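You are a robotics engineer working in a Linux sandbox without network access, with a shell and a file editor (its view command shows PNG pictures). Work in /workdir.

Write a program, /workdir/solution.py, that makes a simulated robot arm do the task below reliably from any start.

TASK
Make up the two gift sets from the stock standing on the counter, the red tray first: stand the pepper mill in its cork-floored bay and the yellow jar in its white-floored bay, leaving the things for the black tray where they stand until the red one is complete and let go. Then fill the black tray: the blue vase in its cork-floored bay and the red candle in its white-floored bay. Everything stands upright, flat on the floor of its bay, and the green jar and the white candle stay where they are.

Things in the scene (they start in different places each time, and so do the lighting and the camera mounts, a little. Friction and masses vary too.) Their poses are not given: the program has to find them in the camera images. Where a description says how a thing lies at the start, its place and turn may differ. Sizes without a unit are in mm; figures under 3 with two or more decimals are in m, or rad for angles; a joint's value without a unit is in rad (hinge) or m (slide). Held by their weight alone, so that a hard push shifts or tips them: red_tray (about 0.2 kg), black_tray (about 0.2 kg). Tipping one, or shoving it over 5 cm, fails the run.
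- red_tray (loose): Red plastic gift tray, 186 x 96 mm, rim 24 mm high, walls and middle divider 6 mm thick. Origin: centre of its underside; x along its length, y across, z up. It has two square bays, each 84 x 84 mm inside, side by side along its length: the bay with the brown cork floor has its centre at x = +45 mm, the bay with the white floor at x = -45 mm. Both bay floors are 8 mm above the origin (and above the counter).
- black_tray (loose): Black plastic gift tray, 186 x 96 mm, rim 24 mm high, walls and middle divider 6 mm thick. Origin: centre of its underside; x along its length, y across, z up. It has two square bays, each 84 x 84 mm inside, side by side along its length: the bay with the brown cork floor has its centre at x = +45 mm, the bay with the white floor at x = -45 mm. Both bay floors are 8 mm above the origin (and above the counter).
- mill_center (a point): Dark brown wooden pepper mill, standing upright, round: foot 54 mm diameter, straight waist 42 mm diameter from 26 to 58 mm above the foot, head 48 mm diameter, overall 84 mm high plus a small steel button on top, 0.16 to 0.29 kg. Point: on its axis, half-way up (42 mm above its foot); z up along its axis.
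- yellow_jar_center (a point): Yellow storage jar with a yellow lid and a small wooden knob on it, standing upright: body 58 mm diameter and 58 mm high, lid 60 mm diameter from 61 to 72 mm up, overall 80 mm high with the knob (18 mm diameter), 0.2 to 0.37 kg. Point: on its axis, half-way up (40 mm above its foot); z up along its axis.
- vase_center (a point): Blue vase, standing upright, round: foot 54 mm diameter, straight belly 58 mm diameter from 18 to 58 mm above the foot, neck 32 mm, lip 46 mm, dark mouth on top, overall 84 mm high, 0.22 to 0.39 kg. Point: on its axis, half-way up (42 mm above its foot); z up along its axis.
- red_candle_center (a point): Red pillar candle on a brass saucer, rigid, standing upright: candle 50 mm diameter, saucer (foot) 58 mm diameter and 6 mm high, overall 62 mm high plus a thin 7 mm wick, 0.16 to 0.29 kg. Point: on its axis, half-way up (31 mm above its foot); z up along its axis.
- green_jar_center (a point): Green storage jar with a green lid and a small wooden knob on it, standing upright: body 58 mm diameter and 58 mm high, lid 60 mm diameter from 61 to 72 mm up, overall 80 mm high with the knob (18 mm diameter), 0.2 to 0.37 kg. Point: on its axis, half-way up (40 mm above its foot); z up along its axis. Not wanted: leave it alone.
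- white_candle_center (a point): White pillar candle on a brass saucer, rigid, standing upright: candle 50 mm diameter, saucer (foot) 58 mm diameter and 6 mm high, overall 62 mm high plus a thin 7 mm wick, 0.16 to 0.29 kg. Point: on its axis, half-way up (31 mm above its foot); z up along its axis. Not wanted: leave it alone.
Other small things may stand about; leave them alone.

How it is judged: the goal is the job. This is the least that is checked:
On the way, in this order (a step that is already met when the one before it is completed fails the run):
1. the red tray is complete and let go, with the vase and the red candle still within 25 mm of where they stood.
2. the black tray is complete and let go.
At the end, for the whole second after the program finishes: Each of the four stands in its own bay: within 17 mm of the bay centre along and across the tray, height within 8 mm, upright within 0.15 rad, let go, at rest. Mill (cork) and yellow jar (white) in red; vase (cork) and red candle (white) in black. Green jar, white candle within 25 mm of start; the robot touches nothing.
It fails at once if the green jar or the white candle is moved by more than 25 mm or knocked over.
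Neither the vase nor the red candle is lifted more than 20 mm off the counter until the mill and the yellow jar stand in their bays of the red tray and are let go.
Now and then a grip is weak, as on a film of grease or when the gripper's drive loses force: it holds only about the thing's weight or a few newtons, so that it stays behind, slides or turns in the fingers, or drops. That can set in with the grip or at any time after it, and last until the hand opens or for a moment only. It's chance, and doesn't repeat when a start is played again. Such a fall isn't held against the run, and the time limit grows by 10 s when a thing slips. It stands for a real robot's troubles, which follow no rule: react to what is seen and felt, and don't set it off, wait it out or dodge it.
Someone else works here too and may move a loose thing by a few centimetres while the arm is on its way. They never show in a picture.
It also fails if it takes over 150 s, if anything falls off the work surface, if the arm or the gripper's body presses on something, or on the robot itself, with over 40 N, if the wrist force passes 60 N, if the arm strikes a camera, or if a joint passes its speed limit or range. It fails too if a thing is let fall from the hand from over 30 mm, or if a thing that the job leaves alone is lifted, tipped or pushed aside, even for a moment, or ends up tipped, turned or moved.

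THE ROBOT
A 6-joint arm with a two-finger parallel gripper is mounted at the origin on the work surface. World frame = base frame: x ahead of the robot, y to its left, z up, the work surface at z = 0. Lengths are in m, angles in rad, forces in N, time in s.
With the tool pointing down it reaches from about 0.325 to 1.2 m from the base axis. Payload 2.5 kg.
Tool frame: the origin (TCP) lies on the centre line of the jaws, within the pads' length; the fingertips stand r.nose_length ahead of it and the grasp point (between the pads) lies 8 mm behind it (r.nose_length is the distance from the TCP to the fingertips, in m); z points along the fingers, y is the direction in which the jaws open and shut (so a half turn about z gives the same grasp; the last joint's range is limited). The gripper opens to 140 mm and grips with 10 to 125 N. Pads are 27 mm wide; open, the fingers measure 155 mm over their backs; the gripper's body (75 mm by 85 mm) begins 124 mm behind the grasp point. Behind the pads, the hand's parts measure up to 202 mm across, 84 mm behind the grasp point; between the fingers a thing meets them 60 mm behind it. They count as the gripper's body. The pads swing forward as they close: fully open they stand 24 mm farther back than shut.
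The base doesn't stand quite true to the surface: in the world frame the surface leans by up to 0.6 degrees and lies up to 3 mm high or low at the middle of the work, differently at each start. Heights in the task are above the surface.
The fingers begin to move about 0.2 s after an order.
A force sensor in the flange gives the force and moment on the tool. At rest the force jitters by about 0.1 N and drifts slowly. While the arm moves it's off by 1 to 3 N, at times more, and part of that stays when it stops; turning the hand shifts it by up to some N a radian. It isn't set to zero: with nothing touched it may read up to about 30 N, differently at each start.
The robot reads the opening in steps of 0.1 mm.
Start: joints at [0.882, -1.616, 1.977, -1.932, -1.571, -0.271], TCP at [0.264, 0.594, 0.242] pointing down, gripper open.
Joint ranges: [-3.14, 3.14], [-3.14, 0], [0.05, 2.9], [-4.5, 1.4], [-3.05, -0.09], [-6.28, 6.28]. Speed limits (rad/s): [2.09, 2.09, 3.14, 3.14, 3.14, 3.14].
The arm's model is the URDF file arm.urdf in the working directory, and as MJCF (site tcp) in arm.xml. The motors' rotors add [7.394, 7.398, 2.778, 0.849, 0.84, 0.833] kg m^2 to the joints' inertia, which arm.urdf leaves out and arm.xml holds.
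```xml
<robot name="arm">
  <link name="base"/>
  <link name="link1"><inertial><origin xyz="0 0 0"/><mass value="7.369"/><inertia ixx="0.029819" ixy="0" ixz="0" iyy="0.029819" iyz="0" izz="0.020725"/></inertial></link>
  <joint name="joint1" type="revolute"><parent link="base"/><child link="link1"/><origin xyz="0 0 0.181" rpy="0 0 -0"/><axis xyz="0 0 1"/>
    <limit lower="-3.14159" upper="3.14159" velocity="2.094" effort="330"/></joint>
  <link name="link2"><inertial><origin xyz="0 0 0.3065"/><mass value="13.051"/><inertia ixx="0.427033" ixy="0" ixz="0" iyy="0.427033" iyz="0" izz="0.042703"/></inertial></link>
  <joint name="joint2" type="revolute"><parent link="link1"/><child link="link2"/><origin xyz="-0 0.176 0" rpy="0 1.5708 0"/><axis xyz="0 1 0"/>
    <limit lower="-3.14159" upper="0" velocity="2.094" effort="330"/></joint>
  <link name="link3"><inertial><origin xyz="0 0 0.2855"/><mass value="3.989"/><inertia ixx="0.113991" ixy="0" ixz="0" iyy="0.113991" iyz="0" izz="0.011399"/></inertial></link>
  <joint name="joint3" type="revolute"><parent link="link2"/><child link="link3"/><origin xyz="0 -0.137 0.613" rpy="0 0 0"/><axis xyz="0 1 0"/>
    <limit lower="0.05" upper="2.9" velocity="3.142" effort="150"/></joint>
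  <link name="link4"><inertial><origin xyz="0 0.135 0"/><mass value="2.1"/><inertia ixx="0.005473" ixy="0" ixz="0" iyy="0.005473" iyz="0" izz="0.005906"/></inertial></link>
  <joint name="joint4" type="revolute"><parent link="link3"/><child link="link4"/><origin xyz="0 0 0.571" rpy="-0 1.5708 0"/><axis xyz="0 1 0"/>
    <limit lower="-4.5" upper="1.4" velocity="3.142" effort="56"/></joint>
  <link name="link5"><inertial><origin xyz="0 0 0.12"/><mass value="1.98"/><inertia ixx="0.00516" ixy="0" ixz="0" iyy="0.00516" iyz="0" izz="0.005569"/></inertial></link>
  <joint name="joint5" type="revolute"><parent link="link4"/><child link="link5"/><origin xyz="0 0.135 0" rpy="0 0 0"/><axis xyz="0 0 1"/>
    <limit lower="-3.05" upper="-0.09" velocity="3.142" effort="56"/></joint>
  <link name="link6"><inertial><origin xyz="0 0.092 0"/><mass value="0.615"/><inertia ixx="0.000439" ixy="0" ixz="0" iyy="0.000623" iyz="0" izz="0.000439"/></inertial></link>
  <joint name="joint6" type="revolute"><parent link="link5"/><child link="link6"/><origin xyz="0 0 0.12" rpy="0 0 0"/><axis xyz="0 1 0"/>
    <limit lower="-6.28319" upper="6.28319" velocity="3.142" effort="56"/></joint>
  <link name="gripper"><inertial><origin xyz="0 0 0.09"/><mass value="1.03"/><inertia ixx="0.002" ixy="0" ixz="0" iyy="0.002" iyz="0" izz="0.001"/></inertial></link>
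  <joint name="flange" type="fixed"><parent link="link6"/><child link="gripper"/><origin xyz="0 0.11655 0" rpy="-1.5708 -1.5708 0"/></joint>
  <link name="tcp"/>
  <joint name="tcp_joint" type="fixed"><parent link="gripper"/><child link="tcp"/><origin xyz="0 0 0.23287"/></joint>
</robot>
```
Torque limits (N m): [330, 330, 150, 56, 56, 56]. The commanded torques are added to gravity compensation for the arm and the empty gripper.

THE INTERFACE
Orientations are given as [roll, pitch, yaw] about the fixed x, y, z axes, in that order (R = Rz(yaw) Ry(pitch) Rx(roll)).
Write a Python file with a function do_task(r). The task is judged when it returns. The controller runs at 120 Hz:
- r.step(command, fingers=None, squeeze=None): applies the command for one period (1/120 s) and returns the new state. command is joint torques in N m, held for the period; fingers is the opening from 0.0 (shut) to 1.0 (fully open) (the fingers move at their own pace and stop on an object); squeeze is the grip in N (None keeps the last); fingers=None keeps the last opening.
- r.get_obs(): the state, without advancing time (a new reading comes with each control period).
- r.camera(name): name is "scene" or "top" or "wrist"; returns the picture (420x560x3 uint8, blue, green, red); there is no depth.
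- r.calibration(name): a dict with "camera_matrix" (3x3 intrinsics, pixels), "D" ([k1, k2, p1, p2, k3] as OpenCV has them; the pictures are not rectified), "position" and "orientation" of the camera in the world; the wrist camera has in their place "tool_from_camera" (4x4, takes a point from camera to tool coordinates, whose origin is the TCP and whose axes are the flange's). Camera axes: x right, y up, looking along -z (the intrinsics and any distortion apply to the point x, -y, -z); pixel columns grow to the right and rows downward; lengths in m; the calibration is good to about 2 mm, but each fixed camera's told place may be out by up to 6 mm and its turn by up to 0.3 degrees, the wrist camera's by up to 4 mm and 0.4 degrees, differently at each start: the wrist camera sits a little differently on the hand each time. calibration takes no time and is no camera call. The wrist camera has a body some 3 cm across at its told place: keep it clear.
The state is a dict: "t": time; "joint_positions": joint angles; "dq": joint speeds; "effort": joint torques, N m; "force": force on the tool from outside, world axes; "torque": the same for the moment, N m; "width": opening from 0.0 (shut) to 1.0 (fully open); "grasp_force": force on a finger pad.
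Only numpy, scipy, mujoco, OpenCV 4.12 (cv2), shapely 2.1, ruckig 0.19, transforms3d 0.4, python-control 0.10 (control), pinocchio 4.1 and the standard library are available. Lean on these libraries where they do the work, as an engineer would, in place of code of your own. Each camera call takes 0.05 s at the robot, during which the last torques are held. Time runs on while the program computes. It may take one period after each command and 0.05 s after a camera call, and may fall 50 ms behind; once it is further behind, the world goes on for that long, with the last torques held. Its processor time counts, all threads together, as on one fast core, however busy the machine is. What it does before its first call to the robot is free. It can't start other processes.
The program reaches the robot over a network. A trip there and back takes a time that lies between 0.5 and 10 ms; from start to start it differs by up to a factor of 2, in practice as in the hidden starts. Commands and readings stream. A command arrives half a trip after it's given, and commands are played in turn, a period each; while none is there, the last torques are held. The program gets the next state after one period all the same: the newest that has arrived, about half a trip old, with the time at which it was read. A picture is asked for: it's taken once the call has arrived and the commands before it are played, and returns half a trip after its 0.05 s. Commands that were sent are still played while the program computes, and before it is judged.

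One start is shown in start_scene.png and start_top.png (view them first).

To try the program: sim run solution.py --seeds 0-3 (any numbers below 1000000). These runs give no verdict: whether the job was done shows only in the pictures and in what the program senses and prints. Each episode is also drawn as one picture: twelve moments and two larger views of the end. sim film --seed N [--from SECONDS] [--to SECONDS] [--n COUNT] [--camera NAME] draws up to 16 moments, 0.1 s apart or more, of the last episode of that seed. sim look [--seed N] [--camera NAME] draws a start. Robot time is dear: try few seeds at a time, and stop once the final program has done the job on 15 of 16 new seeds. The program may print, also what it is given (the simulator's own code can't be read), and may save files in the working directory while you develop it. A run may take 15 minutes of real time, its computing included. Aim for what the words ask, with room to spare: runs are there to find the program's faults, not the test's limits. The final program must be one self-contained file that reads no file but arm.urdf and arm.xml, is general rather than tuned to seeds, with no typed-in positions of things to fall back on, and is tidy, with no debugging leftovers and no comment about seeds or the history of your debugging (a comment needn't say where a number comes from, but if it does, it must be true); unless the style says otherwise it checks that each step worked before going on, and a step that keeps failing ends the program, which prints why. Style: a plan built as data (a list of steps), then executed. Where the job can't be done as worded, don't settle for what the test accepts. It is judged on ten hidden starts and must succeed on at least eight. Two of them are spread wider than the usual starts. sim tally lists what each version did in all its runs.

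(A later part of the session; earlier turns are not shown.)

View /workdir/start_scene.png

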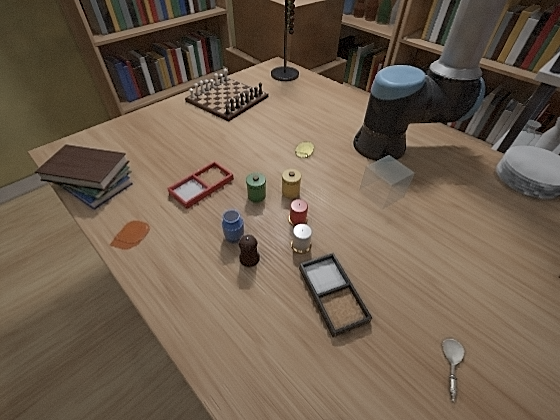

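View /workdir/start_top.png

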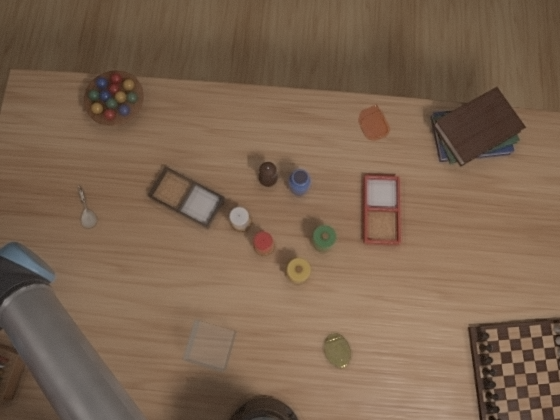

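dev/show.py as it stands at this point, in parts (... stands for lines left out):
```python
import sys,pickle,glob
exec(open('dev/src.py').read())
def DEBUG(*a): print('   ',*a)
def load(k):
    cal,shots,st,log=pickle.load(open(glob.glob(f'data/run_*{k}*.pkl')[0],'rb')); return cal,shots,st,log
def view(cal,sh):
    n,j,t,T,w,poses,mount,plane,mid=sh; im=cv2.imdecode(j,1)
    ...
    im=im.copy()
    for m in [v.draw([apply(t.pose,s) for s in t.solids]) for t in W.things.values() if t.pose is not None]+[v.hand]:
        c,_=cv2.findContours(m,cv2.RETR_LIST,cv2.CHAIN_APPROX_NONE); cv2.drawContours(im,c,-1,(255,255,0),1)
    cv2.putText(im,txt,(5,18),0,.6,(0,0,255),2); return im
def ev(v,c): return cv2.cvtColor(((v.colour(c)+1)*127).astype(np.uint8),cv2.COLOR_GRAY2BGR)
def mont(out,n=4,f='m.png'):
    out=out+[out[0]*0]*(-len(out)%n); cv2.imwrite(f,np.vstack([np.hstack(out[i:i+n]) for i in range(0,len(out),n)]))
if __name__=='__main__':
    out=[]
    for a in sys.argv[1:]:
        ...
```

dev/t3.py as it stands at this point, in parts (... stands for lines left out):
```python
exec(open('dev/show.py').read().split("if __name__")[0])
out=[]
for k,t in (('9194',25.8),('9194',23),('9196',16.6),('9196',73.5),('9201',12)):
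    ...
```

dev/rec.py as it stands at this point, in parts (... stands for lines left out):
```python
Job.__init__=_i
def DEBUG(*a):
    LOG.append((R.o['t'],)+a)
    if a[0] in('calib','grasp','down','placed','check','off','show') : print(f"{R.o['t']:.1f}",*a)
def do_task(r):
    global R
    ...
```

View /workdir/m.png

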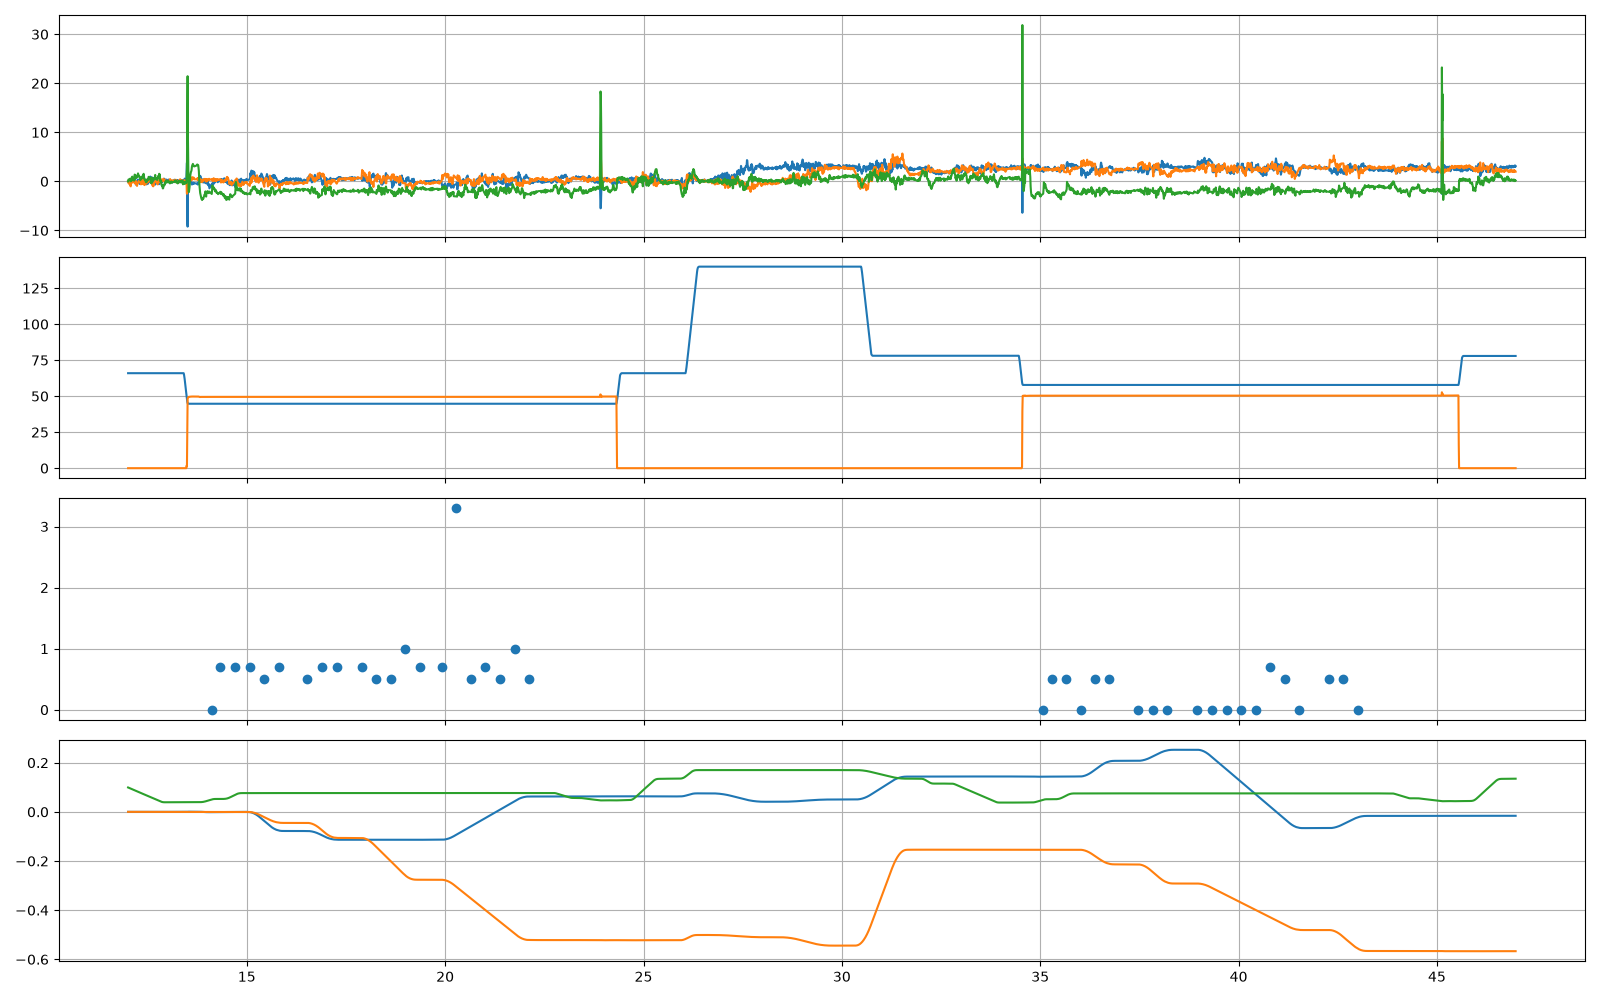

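```bash
cd /workdir; cp dev/src.py dev/src_v1.py; python3 - <<'EOF'
s=open('dev/src.py').read()
def rep(a,b):
    global s
    assert a in s,a
    s=s.replace(a,b)
def between(a,b,new):
    global s
    i=s.index(a); j=s.index(b,i) if b else len(s); s=s[:i]+new+s[j:]
rep("from dataclasses import dataclass\n","from collections import namedtuple\nfrom dataclasses import dataclass\n")
between("def pointing_down","def yaw_of",'''def pointing_down(yaw, lean=0.0):
    """The tool's rotation; a lean takes the wrist to the side away from the camera."""
    return turn(z=yaw) @ turn(y=-lean) @ turn(x=np.pi)


def heading(angle):
    return np.array([np.cos(angle), np.sin(angle)])


''')
between("def wrap(","def box","")
between("def lathe","# ---------------------------------------------------------------- the things",'''def circles(*profile, count=20):
    """Points on circles about the z axis, from (height, diameter) pairs in mm."""
    x, y = heading(np.linspace(0, 2 * np.pi, count, endpoint=False))
    return np.array([np.c_[d / 2 * x, d / 2 * y, np.full(count, z)] for z, d in profile]) / 1000


def lathe(*profile):
    return circles(*profile).reshape(-1, 3)


def shadow(points):
    """The convex outline of points as seen from above."""
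    return shapely.multipoints(points[..., :2].reshape(-1, 2)).convex_hull


''')
rep('''    pose: np.ndarray = None
''','''    rings: np.ndarray = None  # the sharp circles on its top
    pose: np.ndarray = None
    in_doubt: bool = False    # it may have moved or tipped since it was last seen
''')
between("    @property\n    def centre","    def bay",'''    @property
    def upright(self):
        return tilt_of(self.pose) < 0.01

''')
between('        points = apply(self.pose, np.vstack(self.solids))[:, :2]','\n\nWHITE_FLOOR','''        saucer = lathe((0, 2000 * self.radius))
        return shadow(apply(self.pose, np.vstack(self.solids + [saucer])))
''')
between('    things = [Thing("red tray"','    return {thing.name','''    jar_top, candle_top = circles((72, 60), (80, 18), count=96), circles((62, 50), count=96)
    things = [Thing("red tray", "red", walls, RIM),
              Thing("black tray", "black", walls, RIM),
              Thing("pepper mill", "brown", mill, 0.084, 0.027, 0.047, circles((70, 48), (87, 7), count=96)),
              Thing("yellow jar", "yellow", jar, 0.080, 0.030, 0.060, jar_top),
              Thing("blue vase", "blue", vase, 0.084, 0.029, 0.058, circles((84, 46), (84, 38), count=96)),
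              Thing("red candle", "red", candle, 0.062, 0.029, 0.050, candle_top),
              Thing("green jar", "green", jar, 0.080, 0.030, 0.060, jar_top),
              Thing("white candle", "white", candle, 0.062, 0.029, 0.050, candle_top)]
''')
between("STROKE, PAD_HALF","\n\ndef pad_setback",'''STROKE, PAD_HALF = 0.140, 0.0135
WRIST_TO_TCP, WRIST_OFFSET, SHOULDER_OFFSET = 0.349, 0.174, 0.176
''')
rep('''# ---------------------------------------------------------------- the pictures
''','''def hand_points(width, nose):
    """Points on the outside of the hand in the tool frame, from the fingertips to the body."""
    back = np.array([0.0, 0.015, 0.030, 0.045, 0.060, 0.066, 0.072, 0.085, 0.100, 0.120, 0.145, 0.200])
    across = width / 2 + np.interp(back, [0.0, 0.060, 0.072], [0.011, 0.016, 0.032])
    deep = np.interp(back, [0.060, 0.072, 0.120, 0.145], [PAD_HALF, 0.021, 0.021, 0.045])
    tip = nose - pad_setback(width)
    return np.vstack([box((-x, x), (-y, y), (tip - b,)) for x, y, b in zip(deep, across, back)])


# ---------------------------------------------------------------- the pictures
''')
rep('''        self.K, self.k1 = np.array(calibration["camera_matrix"]), calibration["D"][0]
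        self.D = np.array(calibration["D"], float)
''','''        self.K, self.D = np.array(calibration["camera_matrix"]), np.array(calibration["D"], float)
''')
rep("self.k1","self.D[0]")
rep('''    def colour(self, name, window=np.s_[:, :]):
        tests = COLOURS[name](*(feature[window] for feature in self.features))
        return np.clip(np.minimum.reduce(tests), -1, 1)
''','''    def colour(self, name, window):
        tests = COLOURS[name](*(feature[window] for feature in self.features))
        return np.clip(np.minimum.reduce(tests), -1, 1)

    def edges(self, window):
        """Edge strength (0 to 1) times the cosine and the sine of twice the edge's direction."""
        xx = yy = xy = 0
        for feature, gain in zip(self.features, (2, 2, 1)):
            x, y = (cv2.Sobel(feature[window], -1, dx, 1 - dx, scale=gain) for dx in (1, 0))
            xx, yy, xy = xx + x * x, yy + y * y, xy + x * y
        return np.dstack([yy - xx, -2 * xy]) / (xx + yy + 0.25)[..., None]


# colour: the share of the thing that has its colour; spill: the same just around it;
# edge: how clearly its top circle shows; seen: the share that is in sight.
Quality = namedtuple("Quality", "colour spill edge seen")
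''')
between("class Patch:","def refine",'''class Patch:
    """The part of a view around a thing, as evidence for and against each pose of it."""

    def __init__(self, view, thing, others, reach):
        self.view, self.thing = view, thing
        points, margin = apply(thing.pose, np.vstack(thing.solids)), np.array([reach, reach, 0.004])
        pixels = view.project(box(*zip(points.min(axis=0) - margin, points.max(axis=0) + margin)))
        low = np.floor(pixels.min(axis=0)).astype(int).clip(-150, 700)
        high = np.ceil(pixels.max(axis=0)).astype(int).clip(low + 1, 701)
        self.corner, self.shape = low, tuple((high - low)[::-1])
        first, last = low.clip(0, view.shape[::-1]), high.clip(0, view.shape[::-1])
        window = np.s_[first[1]:last[1], first[0]:last[0]]
        inner = np.s_[first[1] - low[1]:last[1] - low[1], first[0] - low[0]:last[0] - low[0]]
        self.visible, body, extra = np.zeros((3, *self.shape), np.float32)
        self.edges = np.zeros((*self.shape, 2), np.float32)
        if (last > first).all():
            self.visible[inner] = 1 - view.hand[window]
            body[inner] = view.colour(thing.colour, window)
            if thing.is_tray:
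                extra[inner] = view.colour("white", window)
            else:
                self.edges[inner] = view.edges(window)
        for other in others:
            covered = cv2.dilate(self.draw(other.pose, other.solids), None) > 0
            body[covered & ((body < 0) | (other.colour in LOOK_ALIKE[thing.colour]))] = 0
            extra[covered] = 0
            if other.is_tray and thing.colour == "white":
                body[self.draw(other.pose, [WHITE_FLOOR]) > 0] = 0
        self.evidence = [body * self.visible, (extra if thing.is_tray else 2 * body) * self.visible]
        self.edges *= self.visible[..., None]
        self.edge_weight = 0.7 * thing.radius * view.K[0, 0] / np.linalg.norm(view.pose[:3, 3] - thing.pose[:3, 3])

    def draw(self, pose, solids):
        return self.view.draw([apply(pose, solid) for solid in solids], self.corner, self.shape)

    def masks(self, pose):
        """The body, and a tray's white floor or a round thing's top (its glossy sides mirror other colours)."""
        body = self.draw(pose, self.thing.solids)
        if self.thing.is_tray:
            return [body, self.draw(pose, [WHITE_FLOOR]) & ~body]
        return [body, self.draw(pose, self.thing.solids[-1:])]

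    def rings(self, pose):
        """The pixels along the top's circles, and the edge expected at each, times its length."""
        pixels = self.view.project(apply(pose, self.thing.rings)) - self.corner
        x, y = np.moveaxis(np.roll(pixels, 1, axis=1) - np.roll(pixels, -1, axis=1), 2, 0) / 2
        return pixels.astype(np.float32), np.dstack([x * x - y * y, 2 * x * y]) / (np.hypot(x, y) + 1e-9)[..., None]

    def score(self, pose):
        total = sum(cv2.sumElems(cv2.copyTo(e, m))[0] for e, m in zip(self.evidence, self.masks(pose)))
        if not self.thing.is_tray:
            pixels, expected = self.rings(pose)
            total += self.edge_weight * (cv2.remap(self.edges, pixels, None, cv2.INTER_LINEAR) * expected).sum()
        return total

    def quality(self, pose):
        body, top = self.masks(pose)
        inside = self.evidence[0][(body if self.thing.is_tray else top) > 0]
        around = self.evidence[0][cv2.dilate(body, None, iterations=4) > cv2.dilate(body, None)]
        colour = (inside[inside != 0] + 0.5).clip(0, 1).sum() / max(np.count_nonzero(inside), 1)
        spill = np.count_nonzero(around > 0.5) / max(np.count_nonzero(around), 1)
        if self.thing.is_tray:
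            return Quality(colour, spill, 0.0, np.count_nonzero(inside) / max(inside.size, 1))
        pixels, expected = (values[:1] for values in self.rings(pose))
        seen = cv2.remap(self.visible, pixels, None, cv2.INTER_NEAREST).mean()
        edge = (cv2.remap(self.edges, pixels, None, cv2.INTER_LINEAR) * expected).sum()
        return Quality(colour, spill, edge / (np.linalg.norm(expected, axis=2).sum() * seen + 1e-6), seen)

    def candidates(self, pose, count=1):
        """The best places for the thing, turned and as high as in pose, as (score, pose) pairs."""
        masks = self.masks(pose)
        x, y, w, h = cv2.boundingRect(cv2.dilate(masks[0], None, iterations=3))
        if w == 0:
            return []
        layers = [(evidence, mask - np.float32(cv2.dilate(mask, None, iterations=3) > (mask | masks[0])))
                  for evidence, mask in zip(self.evidence, masks)]
        if not self.thing.is_tray:
            pixels, expected = self.rings(pose)
            columns, rows = np.rint(pixels).astype(int).clip(0, np.subtract(self.shape[::-1], 1)).reshape(-1, 2).T
            template = np.zeros_like(self.edges)
            np.add.at(template, (rows, columns), self.edge_weight * expected.reshape(-1, 2))
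            layers.append((self.edges, template))
        response = sum(cv2.matchTemplate(evidence, template[y:y + h, x:x + w], cv2.TM_CCORR)
                       for evidence, template in layers)
        mark = apply(pose, UP * 0.8 * self.thing.height)
        found = []
        for _ in range(count):
            _, score, _, at = cv2.minMaxLoc(response)
            cv2.circle(response, at, max(w, h) // 2, -1e9, -1)
            point = self.view.ground(self.view.project(mark) + np.subtract(at, (x, y)), mark[2])[0]
            found.append((score, frame(point - mark) @ pose))
        return found


''')
rep("patches[0].thing.height / 2)","patches[0].thing.height * 0.8)")
rep("3 * np.eye(n)","1.5 * np.eye(n)")
rep("turn(*change[3:] / 60)","turn(*change[3:] / (80 if patches[0].thing.is_tray else 25))")
rep('"xatol": 0.25','"xatol": 0.2')
rep('"blue": ("black", "white")}','"blue": ("black", "white"), "green": ()}')
between("    def support(","    def stand",'''    def over_tray(self, xy, margin):
        return any((np.abs(apply(np.linalg.inv(tray.pose), [*xy[:2], 0])[:2]) - margin < (0.093, 0.048)).all()
                   for tray in self.trays)

    def support(self, thing, xy):
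        """The height at which the thing would stand there."""
        return self.counter(xy) + (FLOOR if not thing.is_tray and self.over_tray(xy, 0.0) else 0.0)

''')
between("    def fit(self","    def calibrate",'''    def search(self, view, thing, reach, yaws=(0.0,), count=1):
        """Likely poses of the thing within reach of its present one, the best first."""
        patch, found = self.patch(view, thing, reach), []
        for yaw in yaws:
            found += patch.candidates(thing.pose @ frame(np.zeros(3), turn(z=yaw)), count)
            self.breathe()
        return [pose for _, pose in sorted(found, key=lambda pair: -pair[0])]

    def fit(self, view, thing, pose):
        """Stand the thing at the pose near the given one that fits the view best; returns the quality."""
        self.stand(thing, pose)
        patch = self.patch(view, thing, 0.02)
        self.stand(thing, refine([patch], thing.pose, (0, 1, 5) if thing.is_tray else (0, 1), self.breathe))
        return patch.quality(thing.pose)

    def discover(self, top, scene):
        """Find every thing in the top view; the side view picks the true one among look-alikes."""
        for thing in self.things.values():
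            thing.pose = frame(top.ground(top.K[:2, 2], 0.0)[0])
            yaws = np.radians(np.arange(0, 360, 10)) if thing.is_tray else (0.0,)
            rated = []
            for pose in self.search(top, thing, 0.55, yaws, 1 if thing.is_tray else 4)[:4]:
                fits = [self.fit(top, thing, pose)]
                pose = thing.pose
                fits += [self.fit(scene, thing, near) for near in self.search(scene, thing, 0.025)]
                rated.append((sum((q.colour - q.spill + q.edge) * q.seen for q in fits), pose))
            best, thing.pose = max(rated, key=lambda pair: pair[0])
            DEBUG("discover", thing.name, np.round([r[0] for r in rated], 2), thing.xy.round(3))
            if best < 0.4:
                raise Retry(f"the {thing.name} is not to be seen")
        self.middle = np.mean([item.xy for item in self.items], axis=0)
        self.find_clutter(top)

    def find_clutter(self, top):
        """Outline whatever else is not bare counter; glass shows only as a slightly paler patch."""
        a, b, v = (cv2.blur(feature, (5, 5)) for feature in top.features)
        pale = np.uint8(np.clip(128 + 400 * (b - a), 0, 255))
        self.breathe()
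        around = cv2.resize(cv2.medianBlur(np.ascontiguousarray(pale[::4, ::4]), 27), top.shape[::-1])
        foreign = np.uint8((cv2.absdiff(pale, around) > 22) | (np.hypot(a, b) > 0.15) | (v < -1.0))
        for thing in self.things.values():
            foreign[cv2.dilate(top.draw([apply(thing.pose, np.vstack(thing.solids))]), None, iterations=8) > 0] = 0
        contours, _ = cv2.findContours(cv2.morphologyEx(foreign, cv2.MORPH_OPEN, np.ones((5, 5))),
                                       cv2.RETR_EXTERNAL, cv2.CHAIN_APPROX_SIMPLE)
        self.breathe()
        shapes = [shapely.Polygon(top.ground(c, 0.0)[:, :2]).buffer(0) for c in contours if cv2.contourArea(c) > 120]
        self.clutter = shapely.union_all(shapes).simplify(0.004)

    def track(self, view, thing):
        """Update an upright thing from a wrist view; False (and no change) if it isn't clearly seen."""
        before = thing.pose
        if self.patch(view, thing, 0.004).quality(before).seen < 0.35:
            return False
        turns = np.radians(np.arange(-24, 25, 6)) if thing.is_tray else (0.0,)
        for reach, yaws in ((0.015, (0.0,)), (0.07, turns)):
            for pose in self.search(view, thing, reach, yaws)[:1]:
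                q = self.fit(view, thing, pose)
                DEBUG("track", thing.name, np.round(q, 2), ((thing.pose - before)[:3, 3] * 1000).round(1))
                if (q.colour - q.spill > 0.7 and q.seen > 0.35 if thing.is_tray
                        else q.colour > 0.6 and q.edge > 0.35 and q.seen > 0.75):
                    return True
            thing.pose = before
        return False

    def find_posture(self, views, item):
        """Find an item that may lean or lie, from several wrist views; False if it isn't there."""
        before = item.pose
        level = self.support(item, item.xy)
        postures = [(0.0, 0.0)] + [(tilt, azimuth) for tilt, count in ((0.4, 6), (np.pi / 2, 12))
                                   for azimuth in np.linspace(0, 2 * np.pi, count, endpoint=False)]
        self.stand(item, before)
        patches, guesses = [self.patch(view, item, 0.15) for view in views], []
        for tilt, azimuth in postures:
            pose = frame([*item.xy, level + item.radius * np.sin(tilt)], turn(z=azimuth) @ turn(y=tilt))
            guesses += [pose for _, pose in patches[0].candidates(pose)]
            self.breathe()
        guesses[1:] = sorted(guesses[1:], key=lambda pose: -sum(patch.score(pose) for patch in patches))
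        fits = []
        for pose in guesses[:3]:
            item.pose = pose
            patches = [self.patch(view, item, 0.03) for view in views]
            pose = refine(patches, pose, range(5), self.breathe)
            fits.append((sum(patch.score(pose) for patch in patches), pose, patches))
            if len(fits) == 1 and tilt_of(pose) < 0.1 and min(p.quality(pose).edge for p in patches) > 0.45:
                break
        _, item.pose, patches = max(fits, key=lambda fit: fit[0])
        DEBUG("show", "posture", [(round(f[0]), round(tilt_of(f[1]), 2), f[1][:3, 3].round(3)) for f in fits], np.round([p.quality(item.pose) for p in patches], 2).tolist())
        if np.mean([patch.quality(item.pose).colour for patch in patches]) < 0.5:
            item.pose = before
            return False
        if tilt_of(item.pose) < 0.16:
            self.stand(item, frame(apply(item.pose, UP * 0.8 * item.height)))
        return True

''')
rep("UP[None] * 0.55 * t.height","UP[None] * 0.85 * t.height")
rep('''        self.move(self.pose, speed=0.03)''','''        self.move(self.pose, speed=0.03)''')
between("# ---------------------------------------------------------------- grasps and routes","RED_SET =",'''# ---------------------------------------------------------------- grasps and routes

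GRIP_HEIGHT = 0.050      # where the pads' centre line crosses the thing's axis
TIP_DEPTH = 0.020        # how far the fingertips reach beyond that point
CARRY_HEIGHT = 0.037     # a carried foot above the counter: just over the rims, so that a fall is short
HOP_HEIGHT = 0.112       # the same where it has to pass over other things
HOVER_HEIGHT = 0.135     # the empty hand's TCP above the counter
FINGER_GAP = 0.009       # room between each pad and the thing, with the hand open
MAX_LEAN = 0.5


class Planner:
    """Chooses how to hold a thing and which way to take it."""

    def __init__(self, world, nose):
        self.world, self.nose = world, nose
        self.free_side = None

    def mind_shoulder(self):
        """The shoulder swings low over the counter. If clutter stands in its way, the wrist has to stay
        on one side of a vertical plane, and the hand leans to reach what is beyond it."""
        clear = None
        for angle in np.arange(-0.2, -1.5, -0.01):
            if self.world.clutter.distance(shapely.Point(SHOULDER_OFFSET * heading(angle + np.pi / 2))) < 0.02:
                self.free_side = clear
                break
            clear = heading(angle + np.pi / 2)
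        bays = [tray.bay(floor) for tray in self.world.trays for floor in BAYS]
        DEBUG("show", "shoulder", round(angle, 2), round(max(map(self.overreach, bays)), 2))
        if max(map(self.overreach, bays)) > 1.15 * np.sin(MAX_LEAN):
            self.free_side = None

    def overreach(self, xy):
        """The sine of the least lean that brings the hand to xy."""
        return 0.0 if self.free_side is None else max(WRIST_OFFSET - self.free_side @ xy[:2], 0.0) / WRIST_TO_TCP

    def looking(self, xy, yaw):
        """The rotation for the empty hand at xy."""
        lean = min(self.overreach(xy), 0.6)
        x, y = self.free_side * np.arcsin(lean) if lean else (0.0, 0.0)
        return turn(x=-y, y=x) @ pointing_down(yaw)

    def hand_on(self, item, pose, rotation):
        """The tool's pose when it holds the item standing or lying at pose."""
        ahead = TIP_DEPTH - self.nose + pad_setback(item.grip)
        return frame(apply(pose, UP * GRIP_HEIGHT) + ahead * rotation[:, 2], rotation)

    def room(self, item, tool, width):
        """The gap between the hand and the nearest other thing; rims below the fingertips count less."""
        points = apply(tool, hand_points(width, self.nose))
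        gaps = [0.1]
        for other in self.world.others(item):
            above = points[:, 2] - other.pose[2, 3] - other.height
            if (above < 0.007).any():
                gaps.append(shadow(points[above < 0.007]).distance(other.outline())
                            + 0.014 * (other.is_tray and above.min() > 0))
        return min(gaps)

    def opening(self, item, tool):
        """How far to open the hand around the item."""
        roomy = self.room(item, tool, item.grip + 2 * FINGER_GAP) > 0.005
        return item.grip + 2 * (FINGER_GAP if roomy else 0.005)

    def route(self, item, rotation, start, goal):
        """The safest way to carry the item, as (cost, [(xy, must pass over things), ...]).

        It keeps beside the standing things and off the rims, so that the item would land on bare counter.
        """
        world, ends = self.world, shapely.multipoints([start, goal])
        hand = apply(self.hand_on(item, frame(UP * 0.015), rotation), hand_points(item.grip, self.nose))
        load = shapely.get_coordinates(shadow(np.vstack([hand[hand[:, 2] < 0.1], lathe((0, 2000 * item.radius))])))
        blocked, tight = [world.clutter.buffer(0.06, 1).difference(ends.buffer(0.04))], []
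        for other in world.items:
            if other is not item:
                touching = shadow(shapely.get_coordinates(other.outline())[:, None] - load)
                blocked.append(touching.buffer(min(0.010, touching.distance(ends) - 0.001), 2))
                tight.append(touching.buffer(0.022, 2))
        rims = shapely.union_all([tray.outline().buffer(item.radius + 0.003, 2) for tray in world.trays])
        blocked, tight = shapely.union_all(blocked), shapely.union_all(tight)
        shapely.prepare([blocked, tight, rims])
        world.breathe()

        ring = heading(np.linspace(0, 2 * np.pi, 12, endpoint=False)).T
        corners = [shapely.get_coordinates(zone.buffer(0.008, 1).simplify(0.012)) for zone in (tight, rims)]
        nodes = np.vstack(corners + [start + 0.09 * ring, start + 0.17 * ring, goal + 0.1 * ring])
        overreach = np.array([self.overreach(xy) for xy in nodes])
        nodes = nodes[~shapely.intersects_xy(blocked, *nodes.T) & ~shapely.intersects_xy(rims, *nodes.T)
                      & (np.hypot(*nodes.T) > 0.34) & (overreach <= max(map(self.overreach, (start, goal))))]
        nodes = np.vstack([start, goal, nodes])
        i, j = np.triu_indices(len(nodes), 1)
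        hop = shapely.intersects(blocked, shapely.linestrings(np.stack([nodes[i], nodes[j]], axis=1)))
        samples = nodes[i] + np.linspace(0.025, 0.975, 20)[:, None, None] * (nodes[j] - nodes[i])
        rate = 1.0 + 3.0 * hop
        for zone, penalty in ((rims, 5.0), (tight, 2.0)):
            world.breathe()
            rate = rate + penalty * shapely.intersects_xy(zone, samples[..., 0], samples[..., 1]).mean(axis=0)
        costs, hops = np.zeros((2, len(nodes), len(nodes)))
        costs[i, j] = 0.12 + 1.0 * hop + rate * np.linalg.norm(nodes[i] - nodes[j], axis=1)
        hops[i, j] = hops[j, i] = hop
        total, towards = dijkstra(costs, directed=False, indices=1, return_predecessors=True)
        legs, at = [], 0
        while at != 1:
            legs.append((nodes[towards[at]], bool(hops[at, towards[at]])))
            at = towards[at]
        return total[0], legs

    def grasp(self, item, tray, floor):
        """The tool's rotation for the whole transfer: room at both ends and a good route between."""
        goal = tray.bay(floor)
        overreach = max(self.overreach(goal), self.overreach(item.xy))
        # The camera sits on the tool's +x side, which should face the tray.
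        ahead = (tray.xy - goal[:2]) / 0.045 + 0.6 * heading(np.arctan2(*(goal[:2] - item.xy)[::-1]))
        ahead = -self.free_side if overreach else ahead / np.linalg.norm(ahead)
        options = []
        for yaw in np.radians(np.arange(0, 360, 10)):
            if (facing := ahead @ heading(yaw)) > 0:
                self.world.breathe()
                lean = np.arcsin(min(overreach / facing, np.sin(MAX_LEAN)))
                short = overreach - facing * np.sin(lean)
                rotation = pointing_down(yaw, lean)
                room = np.array([self.room(item, self.hand_on(item, pose, rotation), item.grip + 2 * FINGER_GAP)
                                 for pose in (item.pose, frame(goal))])
                cost = 8 * np.exp(-room / 0.005).sum() + lean + 15 * min(short, 0.1) - 0.1 * facing
                options.append((cost, rotation))
        options.sort(key=lambda option: option[0])
        options = [option for option in options[:8] if option[0] < options[0][0] + 1.5]
        return min(options, key=lambda option: option[0] + self.route(item, option[1], item.xy, goal[:2])[0])[1]

    def rescue(self, item):
        """The tool's pose for taking hold of an item that leans or lies."""
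        azimuth, tilt = np.arctan2(item.pose[1, 2], item.pose[0, 2]), tilt_of(item.pose)
        options = []
        for pitch in np.linspace(max(tilt - 1.05, 0.0), min(tilt, 0.7), 4):
            tool = self.hand_on(item, item.pose, pointing_down(azimuth, -pitch))
            for back in (0.0, 0.007, 0.014):
                raised = tool @ frame(-UP * back)
                points = apply(raised, hand_points(item.grip, self.nose))
                if points[:, 2].min() > self.world.counter(item.xy) + 0.007:
                    room = self.room(item, raised, item.grip + 2 * FINGER_GAP)
                    options.append((min(room, 0.012) - 0.3 * back + 0.005 * pitch, raised))
            self.world.breathe()
        if not options:
            raise Retry(f"the {item.name} lies where the fingers can't get at it")
        return max(options, key=lambda option: option[0])[1]

    def free_place(self, item, rotation, near):
        """The nearest spot of bare counter with room for the item and the hand."""
        taken = shapely.union_all([other.outline() for other in self.world.others(item)] + [self.world.clutter])
        grid = near[:2] + box(*[np.arange(-0.24, 0.25, 0.03)] * 2, (0,))[:, :2]
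        grid = grid[(np.hypot(*grid.T) > 0.42) & (shapely.distance(taken, shapely.points(grid)) > item.radius + 0.04)]
        for xy in sorted(grid, key=lambda xy: np.linalg.norm(xy - near[:2]) + np.linalg.norm(xy - self.world.middle) / 2):
            self.world.breathe()
            if self.room(item, self.hand_on(item, frame([*xy, 0.0]), rotation), item.grip + 2 * FINGER_GAP) > 0.02:
                return xy
        return near[:2]

    def off_the_rims(self, item, xy):
        """The nearest place where the item's foot rests on no rim."""
        rims = shapely.union_all([tray.outline().buffer(item.radius + 0.004) for tray in self.world.trays])
        bays = shapely.multipoints([tray.bay(floor)[:2] for tray in self.world.trays for floor in BAYS])
        places = shapely.Point(xy).buffer(0.2).difference(rims).union(bays.buffer(0.006))
        return shapely.get_coordinates(shapely.shortest_line(places, shapely.Point(xy)))[0]


# ---------------------------------------------------------------- the job

class Grip:
    """A thing in the hand, and the watch that is kept on it."""

    def __init__(self, job, item):
        self.job, self.arm, self.item = job, job.arm, item
        self.width, self.pressure = self.arm.width, self.arm.state["grasp_force"]
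        self.in_hand = np.linalg.inv(self.arm.pose) @ item.pose
        self.in_hand[1, 3] = 0.0
        self.as_seen = self.in_hand
        self.looked, self.edge = 0.0, 0.0
        self.as_seen, self.edge = self.sight(first=True)

    def sight(self, first=False):
        """The pose in which the camera sees the thing in the hand, and how clearly."""
        view = self.job.wrist_view()
        pose = self.item.pose = view.tool @ self.as_seen
        patch = self.job.world.patch(view, self.item, 0.012)
        if first:
            pose = patch.candidates(pose)[0][1]
        pose = refine([patch], pose, (0, 1, 2), self.arm.breathe, evaluations=120 if first else 30)
        self.looked = self.arm.time
        return np.linalg.inv(view.tool) @ pose, patch.quality(pose).edge

    def trouble(self, look=False):
        if abs(self.arm.width - self.width) > 0.0025 or self.arm.state["grasp_force"] < 0.4 * self.pressure:
            return f"the grip on the {self.item.name} gave way"
        if look or self.arm.time > self.looked + 0.15:
            pose, edge = self.sight()
            moved = np.linalg.norm(pose[:3, 3] - self.as_seen[:3, 3])
            DEBUG("held", round(moved * 1000, 1), round(edge, 2), round(self.edge, 2))
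            if moved > 0.004 or edge < 0.4 * self.edge:
                return f"the {self.item.name} moved in the fingers"
        return None

    def foot(self):
        return apply(self.arm.forward(self.arm.q_set), self.in_hand[:3, 3])

    def move(self, foot, speed=0.16):
        """Bring the thing's foot to this point; returns what went wrong, if anything."""
        touch = self.arm.touch(12.0)
        return self.arm.shift(foot - self.foot(), speed=speed, acceleration=0.5,
                              watch=lambda: touch() or self.trouble())


class Job:
    TRIES = 6
    PLACED = 0.0135      # a thing this near the centre of a bay is between its walls

    def __init__(self, robot):
        self.robot = robot
        self.cameras = {name: robot.calibration(name) for name in ("top", "scene", "wrist")}
        self.arm = Arm(robot, [self.cameras[name]["position"] for name in ("top", "scene")])
        self.world = World(self.cameras["wrist"]["tool_from_camera"], self.arm.breathe)
        self.planner = Planner(self.world, robot.nose_length)
        self.things = self.world.things

    # -- looking

    def fixed_view(self, name):
        camera = self.cameras[name]
        pose = frame(camera["position"], Rotation.from_euler("xyz", camera["orientation"]).as_matrix())
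        view = View(self.robot.camera(name), camera, pose)
        self.arm.tick()
        return view

    def wrist_view(self):
        tool, hand = self.arm.pose, hand_solids(self.arm.width, self.robot.nose_length)
        view = View(self.robot.camera("wrist"), self.cameras["wrist"], tool @ self.world.mount, tool, hand)
        self.arm.tick()
        return view

    def look(self, grip=None):
        """Update the standing things that the wrist camera sees; returns the view and those things."""
        self.arm.wait(0.12)
        view = self.wrist_view()
        held = grip and grip.item
        if held:
            held.pose = view.tool @ grip.in_hand
        return view, [thing for thing in self.things.values()
                      if thing is not held and thing.upright and not thing.in_doubt and self.world.track(view, thing)]

    def rise(self):
        """Take the empty hand straight up from among the things."""
        here = self.arm.forward(self.arm.q_set)[:3, 3]
        below = self.world.counter(here) + HOVER_HEIGHT - here[2]
        if below > 0.008:
            self.arm.shift(UP * below, speed=0.15)

    def inspect(self, xy, yaw, height=0.16, offset=(0.025, 0.0)):
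        """Look at xy with the hand standing back from it."""
        self.rise()
        xy = xy - turn(z=yaw)[:2, :2] @ offset
        xy = xy * max(1.0, 0.35 / np.linalg.norm(xy))
        self.arm.move(frame([*xy, self.world.counter(xy) + height], self.planner.looking(xy, yaw)))
        return self.look()

    def examine(self, item):
        """Find out where and how an item has come to rest."""
        item.in_doubt = True
        self.rise()
        self.arm.opening = STROKE
        yaw = yaw_of(self.arm.pose)
        for attempt in range(2):
            xy = apply(item.pose, UP * item.height / 2)[:2]
            views = [self.inspect(xy, yaw + attempt * np.pi / 2, 0.17, offset)[0]
                     for offset in ((0.02, 0.0), (0.05, 0.08), (0.05, -0.08))]
            if self.world.find_posture(views, item):
                item.in_doubt = False
                return
        raise Retry(f"the {item.name} is not to be seen")

    def in_bay(self, item, tray, floor):
        offset = apply(np.linalg.inv(tray.pose), item.pose[:3, 3])[:2] - [BAYS[floor], 0]
        DEBUG("inbay", item.name, offset)
        return item.upright and np.abs(offset).max() < self.PLACED

    # -- handling

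    def approach(self, item, rotation):
        """Come over a standing item, making sure on the way that it is still there; returns the grasp pose."""
        for height in (HOVER_HEIGHT + 0.01, HOVER_HEIGHT - 0.012):
            self.rise()
            xy, tool = item.xy, self.planner.hand_on(item, item.pose, rotation)
            self.arm.opening = self.planner.opening(item, tool)
            self.arm.move(frame([*tool[:2, 3], self.world.counter(xy) + height], rotation))
            if item not in self.look()[1]:
                item.in_doubt = True
                raise Retry(f"the {item.name} is not where it was")
            if np.linalg.norm(item.xy - xy) > 0.007:
                raise Retry(f"the {item.name} has been moved")
        return self.planner.hand_on(item, item.pose, rotation)

    def take(self, item, tool):
        """Come straight down to the grasp pose and close the hand on the item."""
        arm = self.arm
        opening = arm.opening = self.planner.opening(item, tool)
        DEBUG("grasp", item.name, "yaw", round(yaw_of(tool), 2), "lean", round(np.pi - tilt_of(tool), 2), "room", round(self.planner.room(item, tool, opening), 4))
        if self.planner.room(item, tool, opening) <= 0:
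            raise Retry(f"there is no room for the fingers beside the {item.name}")
        arm.move(frame([*tool[:2, 3], arm.forward(arm.q_set)[2, 3]], tool[:3, :3]))
        if abs(arm.width - opening) > 0.002:
            arm.fingers(opening)
        if trouble := arm.move(tool, speed=0.07, watch=arm.touch(7.0)):
            item.in_doubt = True
            raise Retry(trouble)
        if item.upright:
            xy = item.xy
            self.world.track(self.wrist_view(), item)
            DEBUG("off", ((item.xy - xy) * 1000).round(1))
            if np.linalg.norm(item.xy - xy) > 0.006:
                raise Retry(f"the {item.name} is not between the fingers")
        arm.fingers(0.0)
        if abs(arm.width - item.grip) > 0.009:
            arm.fingers(opening)
            item.in_doubt = True
            raise Retry(f"the fingers did not close on the {item.name}")
        return Grip(self, item)

    def carry(self, grip, destination):
        """Bring the held item over destination(); returns what went wrong, if anything."""
        for _ in range(10):
            here, goal = grip.foot()[:2], destination()[:2]
            if np.linalg.norm(goal - here) < 0.003:
                return None
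            _, legs = self.planner.route(grip.item, self.arm.pose[:3, :3], here, goal)
            DEBUG("route", here.round(3), [(xy.round(3), hop) for xy, hop in legs])
            xy, hop = legs[0] if np.linalg.norm(goal - here) > 0.012 else (goal, False)
            height = HOP_HEIGHT if hop else CARRY_HEIGHT
            for point, level in ((here, height), (xy, height), (xy, CARRY_HEIGHT)):
                foot = np.array([*point, self.world.counter(point) + level])
                if np.linalg.norm(foot - grip.foot()) > 0.002 and (trouble := grip.move(foot)):
                    return trouble
            self.look(grip)
        return "the place to put it keeps moving"

    def put_down(self, grip, trouble):
        """Lower the held item until it stands, and let go. After trouble, first get it off any rim."""
        arm, item = self.arm, grip.item
        DEBUG("show", "trouble", trouble, grip.foot().round(3), arm.width, arm.state["grasp_force"]) if trouble else None
        still_there = arm.width > 0.5 * item.grip
        if trouble and still_there:
            aside = self.planner.off_the_rims(item, grip.foot()[:2]) - grip.foot()[:2]
            if np.linalg.norm(aside) > 0.002 and grip.foot()[2] > self.world.counter(item.xy) + RIM:
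                arm.shift(UP * 0.008, speed=0.1)
                arm.shift([*aside, 0.0], speed=0.08, watch=arm.touch(7.0))
        support = self.world.support(item, grip.foot())
        met = None
        if not trouble:
            met = arm.shift(UP * (support + 0.009 - grip.foot()[2]), speed=0.05, watch=arm.touch(7.0))
            arm.wait(0.1)
        if still_there and not met:
            met = arm.shift(UP * (support - 0.007 - grip.foot()[2]), speed=0.04 if trouble else 0.02,
                            watch=arm.touch(5.0))
        arm.relax()
        miss = grip.foot()[2] - support
        DEBUG("down", met, "height", round(miss * 1000, 1))
        self.world.stand(item, frame(grip.foot()))
        item.in_doubt = bool(trouble) or not met or abs(miss) > 0.005
        arm.fingers(self.planner.opening(item, arm.pose))
        self.rise()
        if item.in_doubt or item not in self.look()[1]:
            self.examine(item)

    def stand_up(self, item):
        """Pick up an item that leans or lies, and stand it on free counter."""
        arm = self.arm
        self.rise()
        grip = self.take(item, self.planner.rescue(item))
        centre = apply(item.pose, UP * GRIP_HEIGHT)
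        foot = np.array([*centre[:2], self.world.counter(centre) + HOP_HEIGHT])
        if trouble := arm.shift(foot + UP * GRIP_HEIGHT - centre, speed=0.1, watch=grip.trouble):
            arm.shift(centre - apply(arm.pose @ grip.in_hand, UP * GRIP_HEIGHT), speed=0.05, watch=arm.touch(5.0))
            arm.fingers(self.planner.opening(item, arm.pose))
            item.in_doubt = True
            raise Retry(trouble)
        # The hand ends up leaning sideways as seen from the base, where the arm has room for it.
        lean = np.arccos(np.clip(-grip.in_hand[2, 2], -1, 1))
        rotation = pointing_down(np.arctan2(centre[1], centre[0]) - np.pi / 2, lean)
        arm.move(frame(foot - rotation @ grip.in_hand[:3, 3], rotation), speed=0.1)
        place = self.planner.free_place(item, rotation, foot)
        self.put_down(grip, grip.move(np.array([*place, foot[2]])))

    # -- the steps of the plan

    def survey(self):
        """Find everything, and calibrate the wrist camera by seeing the same things from several sides."""
        world = self.world
        world.discover(self.fixed_view("top"), self.fixed_view("scene"))
        self.planner.mind_shoulder()
        first, second = sorted(world.trays, key=lambda tray: np.linalg.norm(tray.xy - self.arm.pose[:2, 3]))
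        sightings = []

        def look_at(*where):
            view, seen = self.inspect(*where)
            sightings.extend((view, thing, thing.pose) for thing in seen)

        look_at(first.xy, np.pi / 2)
        look_at(world.middle, 0.0, 0.21)
        look_at(world.middle, -np.pi, 0.21)
        look_at(second.xy, -np.pi / 2)
        for thing in self.things.values():
            if all(seen is not thing for _, seen, _ in sightings):
                look_at(thing.xy, yaw_of(self.arm.pose))
        if not sightings:
            raise Retry("the wrist camera sees none of the things")
        world.calibrate(sightings)

    def fill(self, item, tray, floor):
        """Stand the item in its bay, unless it is there already."""
        item, tray = self.things[item], self.things[tray]
        if item.in_doubt:
            self.examine(item)
        if not item.upright:
            self.stand_up(item)
            raise Retry(f"the {item.name} had to be stood up")
        if self.in_bay(item, tray, floor):
            return
        grip = self.take(item, self.approach(item, self.planner.grasp(item, tray, floor)))
        trouble = (grip.move(grip.foot() + UP * 0.014, speed=0.05) or grip.trouble(look=True)
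                   or self.carry(grip, lambda: tray.bay(floor)))
        self.put_down(grip, trouble)
        if not self.in_bay(item, tray, floor):
            raise Retry(trouble or f"the {item.name} did not come to stand in its bay")

    def check(self, tray, contents):
        """Look at a filled tray, and put right whatever is out of place."""
        _, seen = self.inspect(self.things[tray].xy, yaw_of(self.arm.pose))
        for item, floor in contents:
            self.things[item].in_doubt = self.things[item] not in seen
            self.fill(item, tray, floor)

    def run(self, plan):
        for step, *arguments in plan:
            for attempt in range(1, self.TRIES + 1):
                try:
                    step(self, *arguments)
                    break
                except Retry as why:
                    print(f"{self.arm.time:.1f} s, {step.__name__}, try {attempt}: {why}")
                    if attempt == self.TRIES:
                        raise Failure(f"{step.__name__} {arguments} keeps failing: {why}") from why


''')
rep("def refine(patches, pose, axes, breathe):","def refine(patches, pose, axes, breathe, evaluations=None):")
rep('"maxfev": 10 * n * n','"maxfev": evaluations or 10 * n * n')
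open('dev/src.py','w').write(s)
s=open('dev/show.py').read()
rep("v.colour(c)","v.colour(c,np.s_[:,:])")
rep("    cv2.putText","""    for t in W.items:
        if t.pose is not None:
            for p in v.project(apply(t.pose,t.rings[:,::4])).reshape(-1,2): cv2.circle(im,tuple(np.rint(p).astype(int)),0,(0,0,255))
    cv2.putText""")
open('dev/show.py','w').write(s)
s=open('dev/rec.py').read()
rep("'placed','check',","")
rep("    if a[0] in","    if a[0]=='inbay' and abs(a[2]).max()<.03: print('   in bay',a[1],(a[2]*1e3).round(1))\n    if a[0] in")
open('dev/rec.py','w').write(s)
EOF
cat > dev/t4.py <<'EOF'
exec(open('dev/show.py').read().split("if __name__")[0])
def fixed(cal,n,im): return View(im,cal[n],frame(cal[n]['position'],Rotation.from_euler('xyz',cal[n]['orientation']).as_matrix()))
S=[pickle.load(open(f,'rb')) for f in sorted(glob.glob('data/start_*'))]
for f in sorted(glob.glob('data/run_*')):
    cal,sh,_,_=pickle.load(open(f,'rb')); S.append((cal,cv2.imdecode(sh[0][1],1),cv2.imdecode(sh[1][1],1)))
out=[]
def DEBUG(*a):
    if a[0]=='discover': r=np.sort(a[2])[::-1]; print(f'{r[0]:.2f}/{r[1]:.2f}',end=' ')
    else: print(*a[1:])
for cal,t,sc in S:
    W=World(np.eye(4),lambda:None); top=fixed(cal,'top',t); W.discover(top,fixed(cal,'scene',sc)); Planner(W,.011).mind_shoulder()
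    o=over(W,top,t)
    for g in W.clutter.geoms: cv2.polylines(o,[top.project(np.c_[np.array(g.exterior.coords),np.zeros(len(g.exterior.coords))]).astype(np.int32)],True,(0,0,255))
    out.append(o)
mont(out[-16:])
EOF
time python3 dev/t4.py
```

View /workdir/m.png

```text
1.81/1.04 0.81/0.81 2.51/1.24 3.13/1.53 2.69/1.08 2.76/1.10 3.53/1.33 3.47/2.26 shoulder -0.8 0.19
1.64/0.82 1.11/0.86 2.67/1.33 3.43/2.68 3.02/1.15 3.56/1.15 3.59/1.16 3.68/2.30 shoulder -1.49 0.0
1.85/1.02 1.51/1.02 2.96/1.50 3.43/2.24 3.13/1.29 3.56/1.42 3.52/1.07 3.44/2.28 shoulder -0.81 0.11
1.63/0.88 0.89/0.89 2.45/1.28 3.47/2.63 3.11/1.24 3.53/1.31 3.50/1.44 3.52/2.22 shoulder -0.83 0.33
1.58/0.85 0.99/0.76 2.59/1.44 3.42/1.67 3.03/1.14 3.58/1.12 3.16/1.19 3.49/2.67 shoulder -0.45 1.08
1.46/0.74 1.42/0.97 1.82/1.27 3.54/2.62 3.12/1.10 3.54/1.11 3.62/1.58 3.71/2.31 shoulder -0.79 0.11
0.00/0.00 
Traceback (most recent call last):
  File "/workdir/dev/t4.py", line 11, in <module>
    W=World(np.eye(4),lambda:None); top=fixed(cal,'top',t); W.discover(top,fixed(cal,'scene',sc)); Planner(W,.011).mind_shoulder()
                                                            ~~~~~~~~~~^^^^^^^^^^^^^^^^^^^^^^^^^^^
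  File "<string>", line 447, in discover
Retry: the red tray is not to be seen

real	0m6.964s
user	0m7.130s
sys	0m0.328s
```

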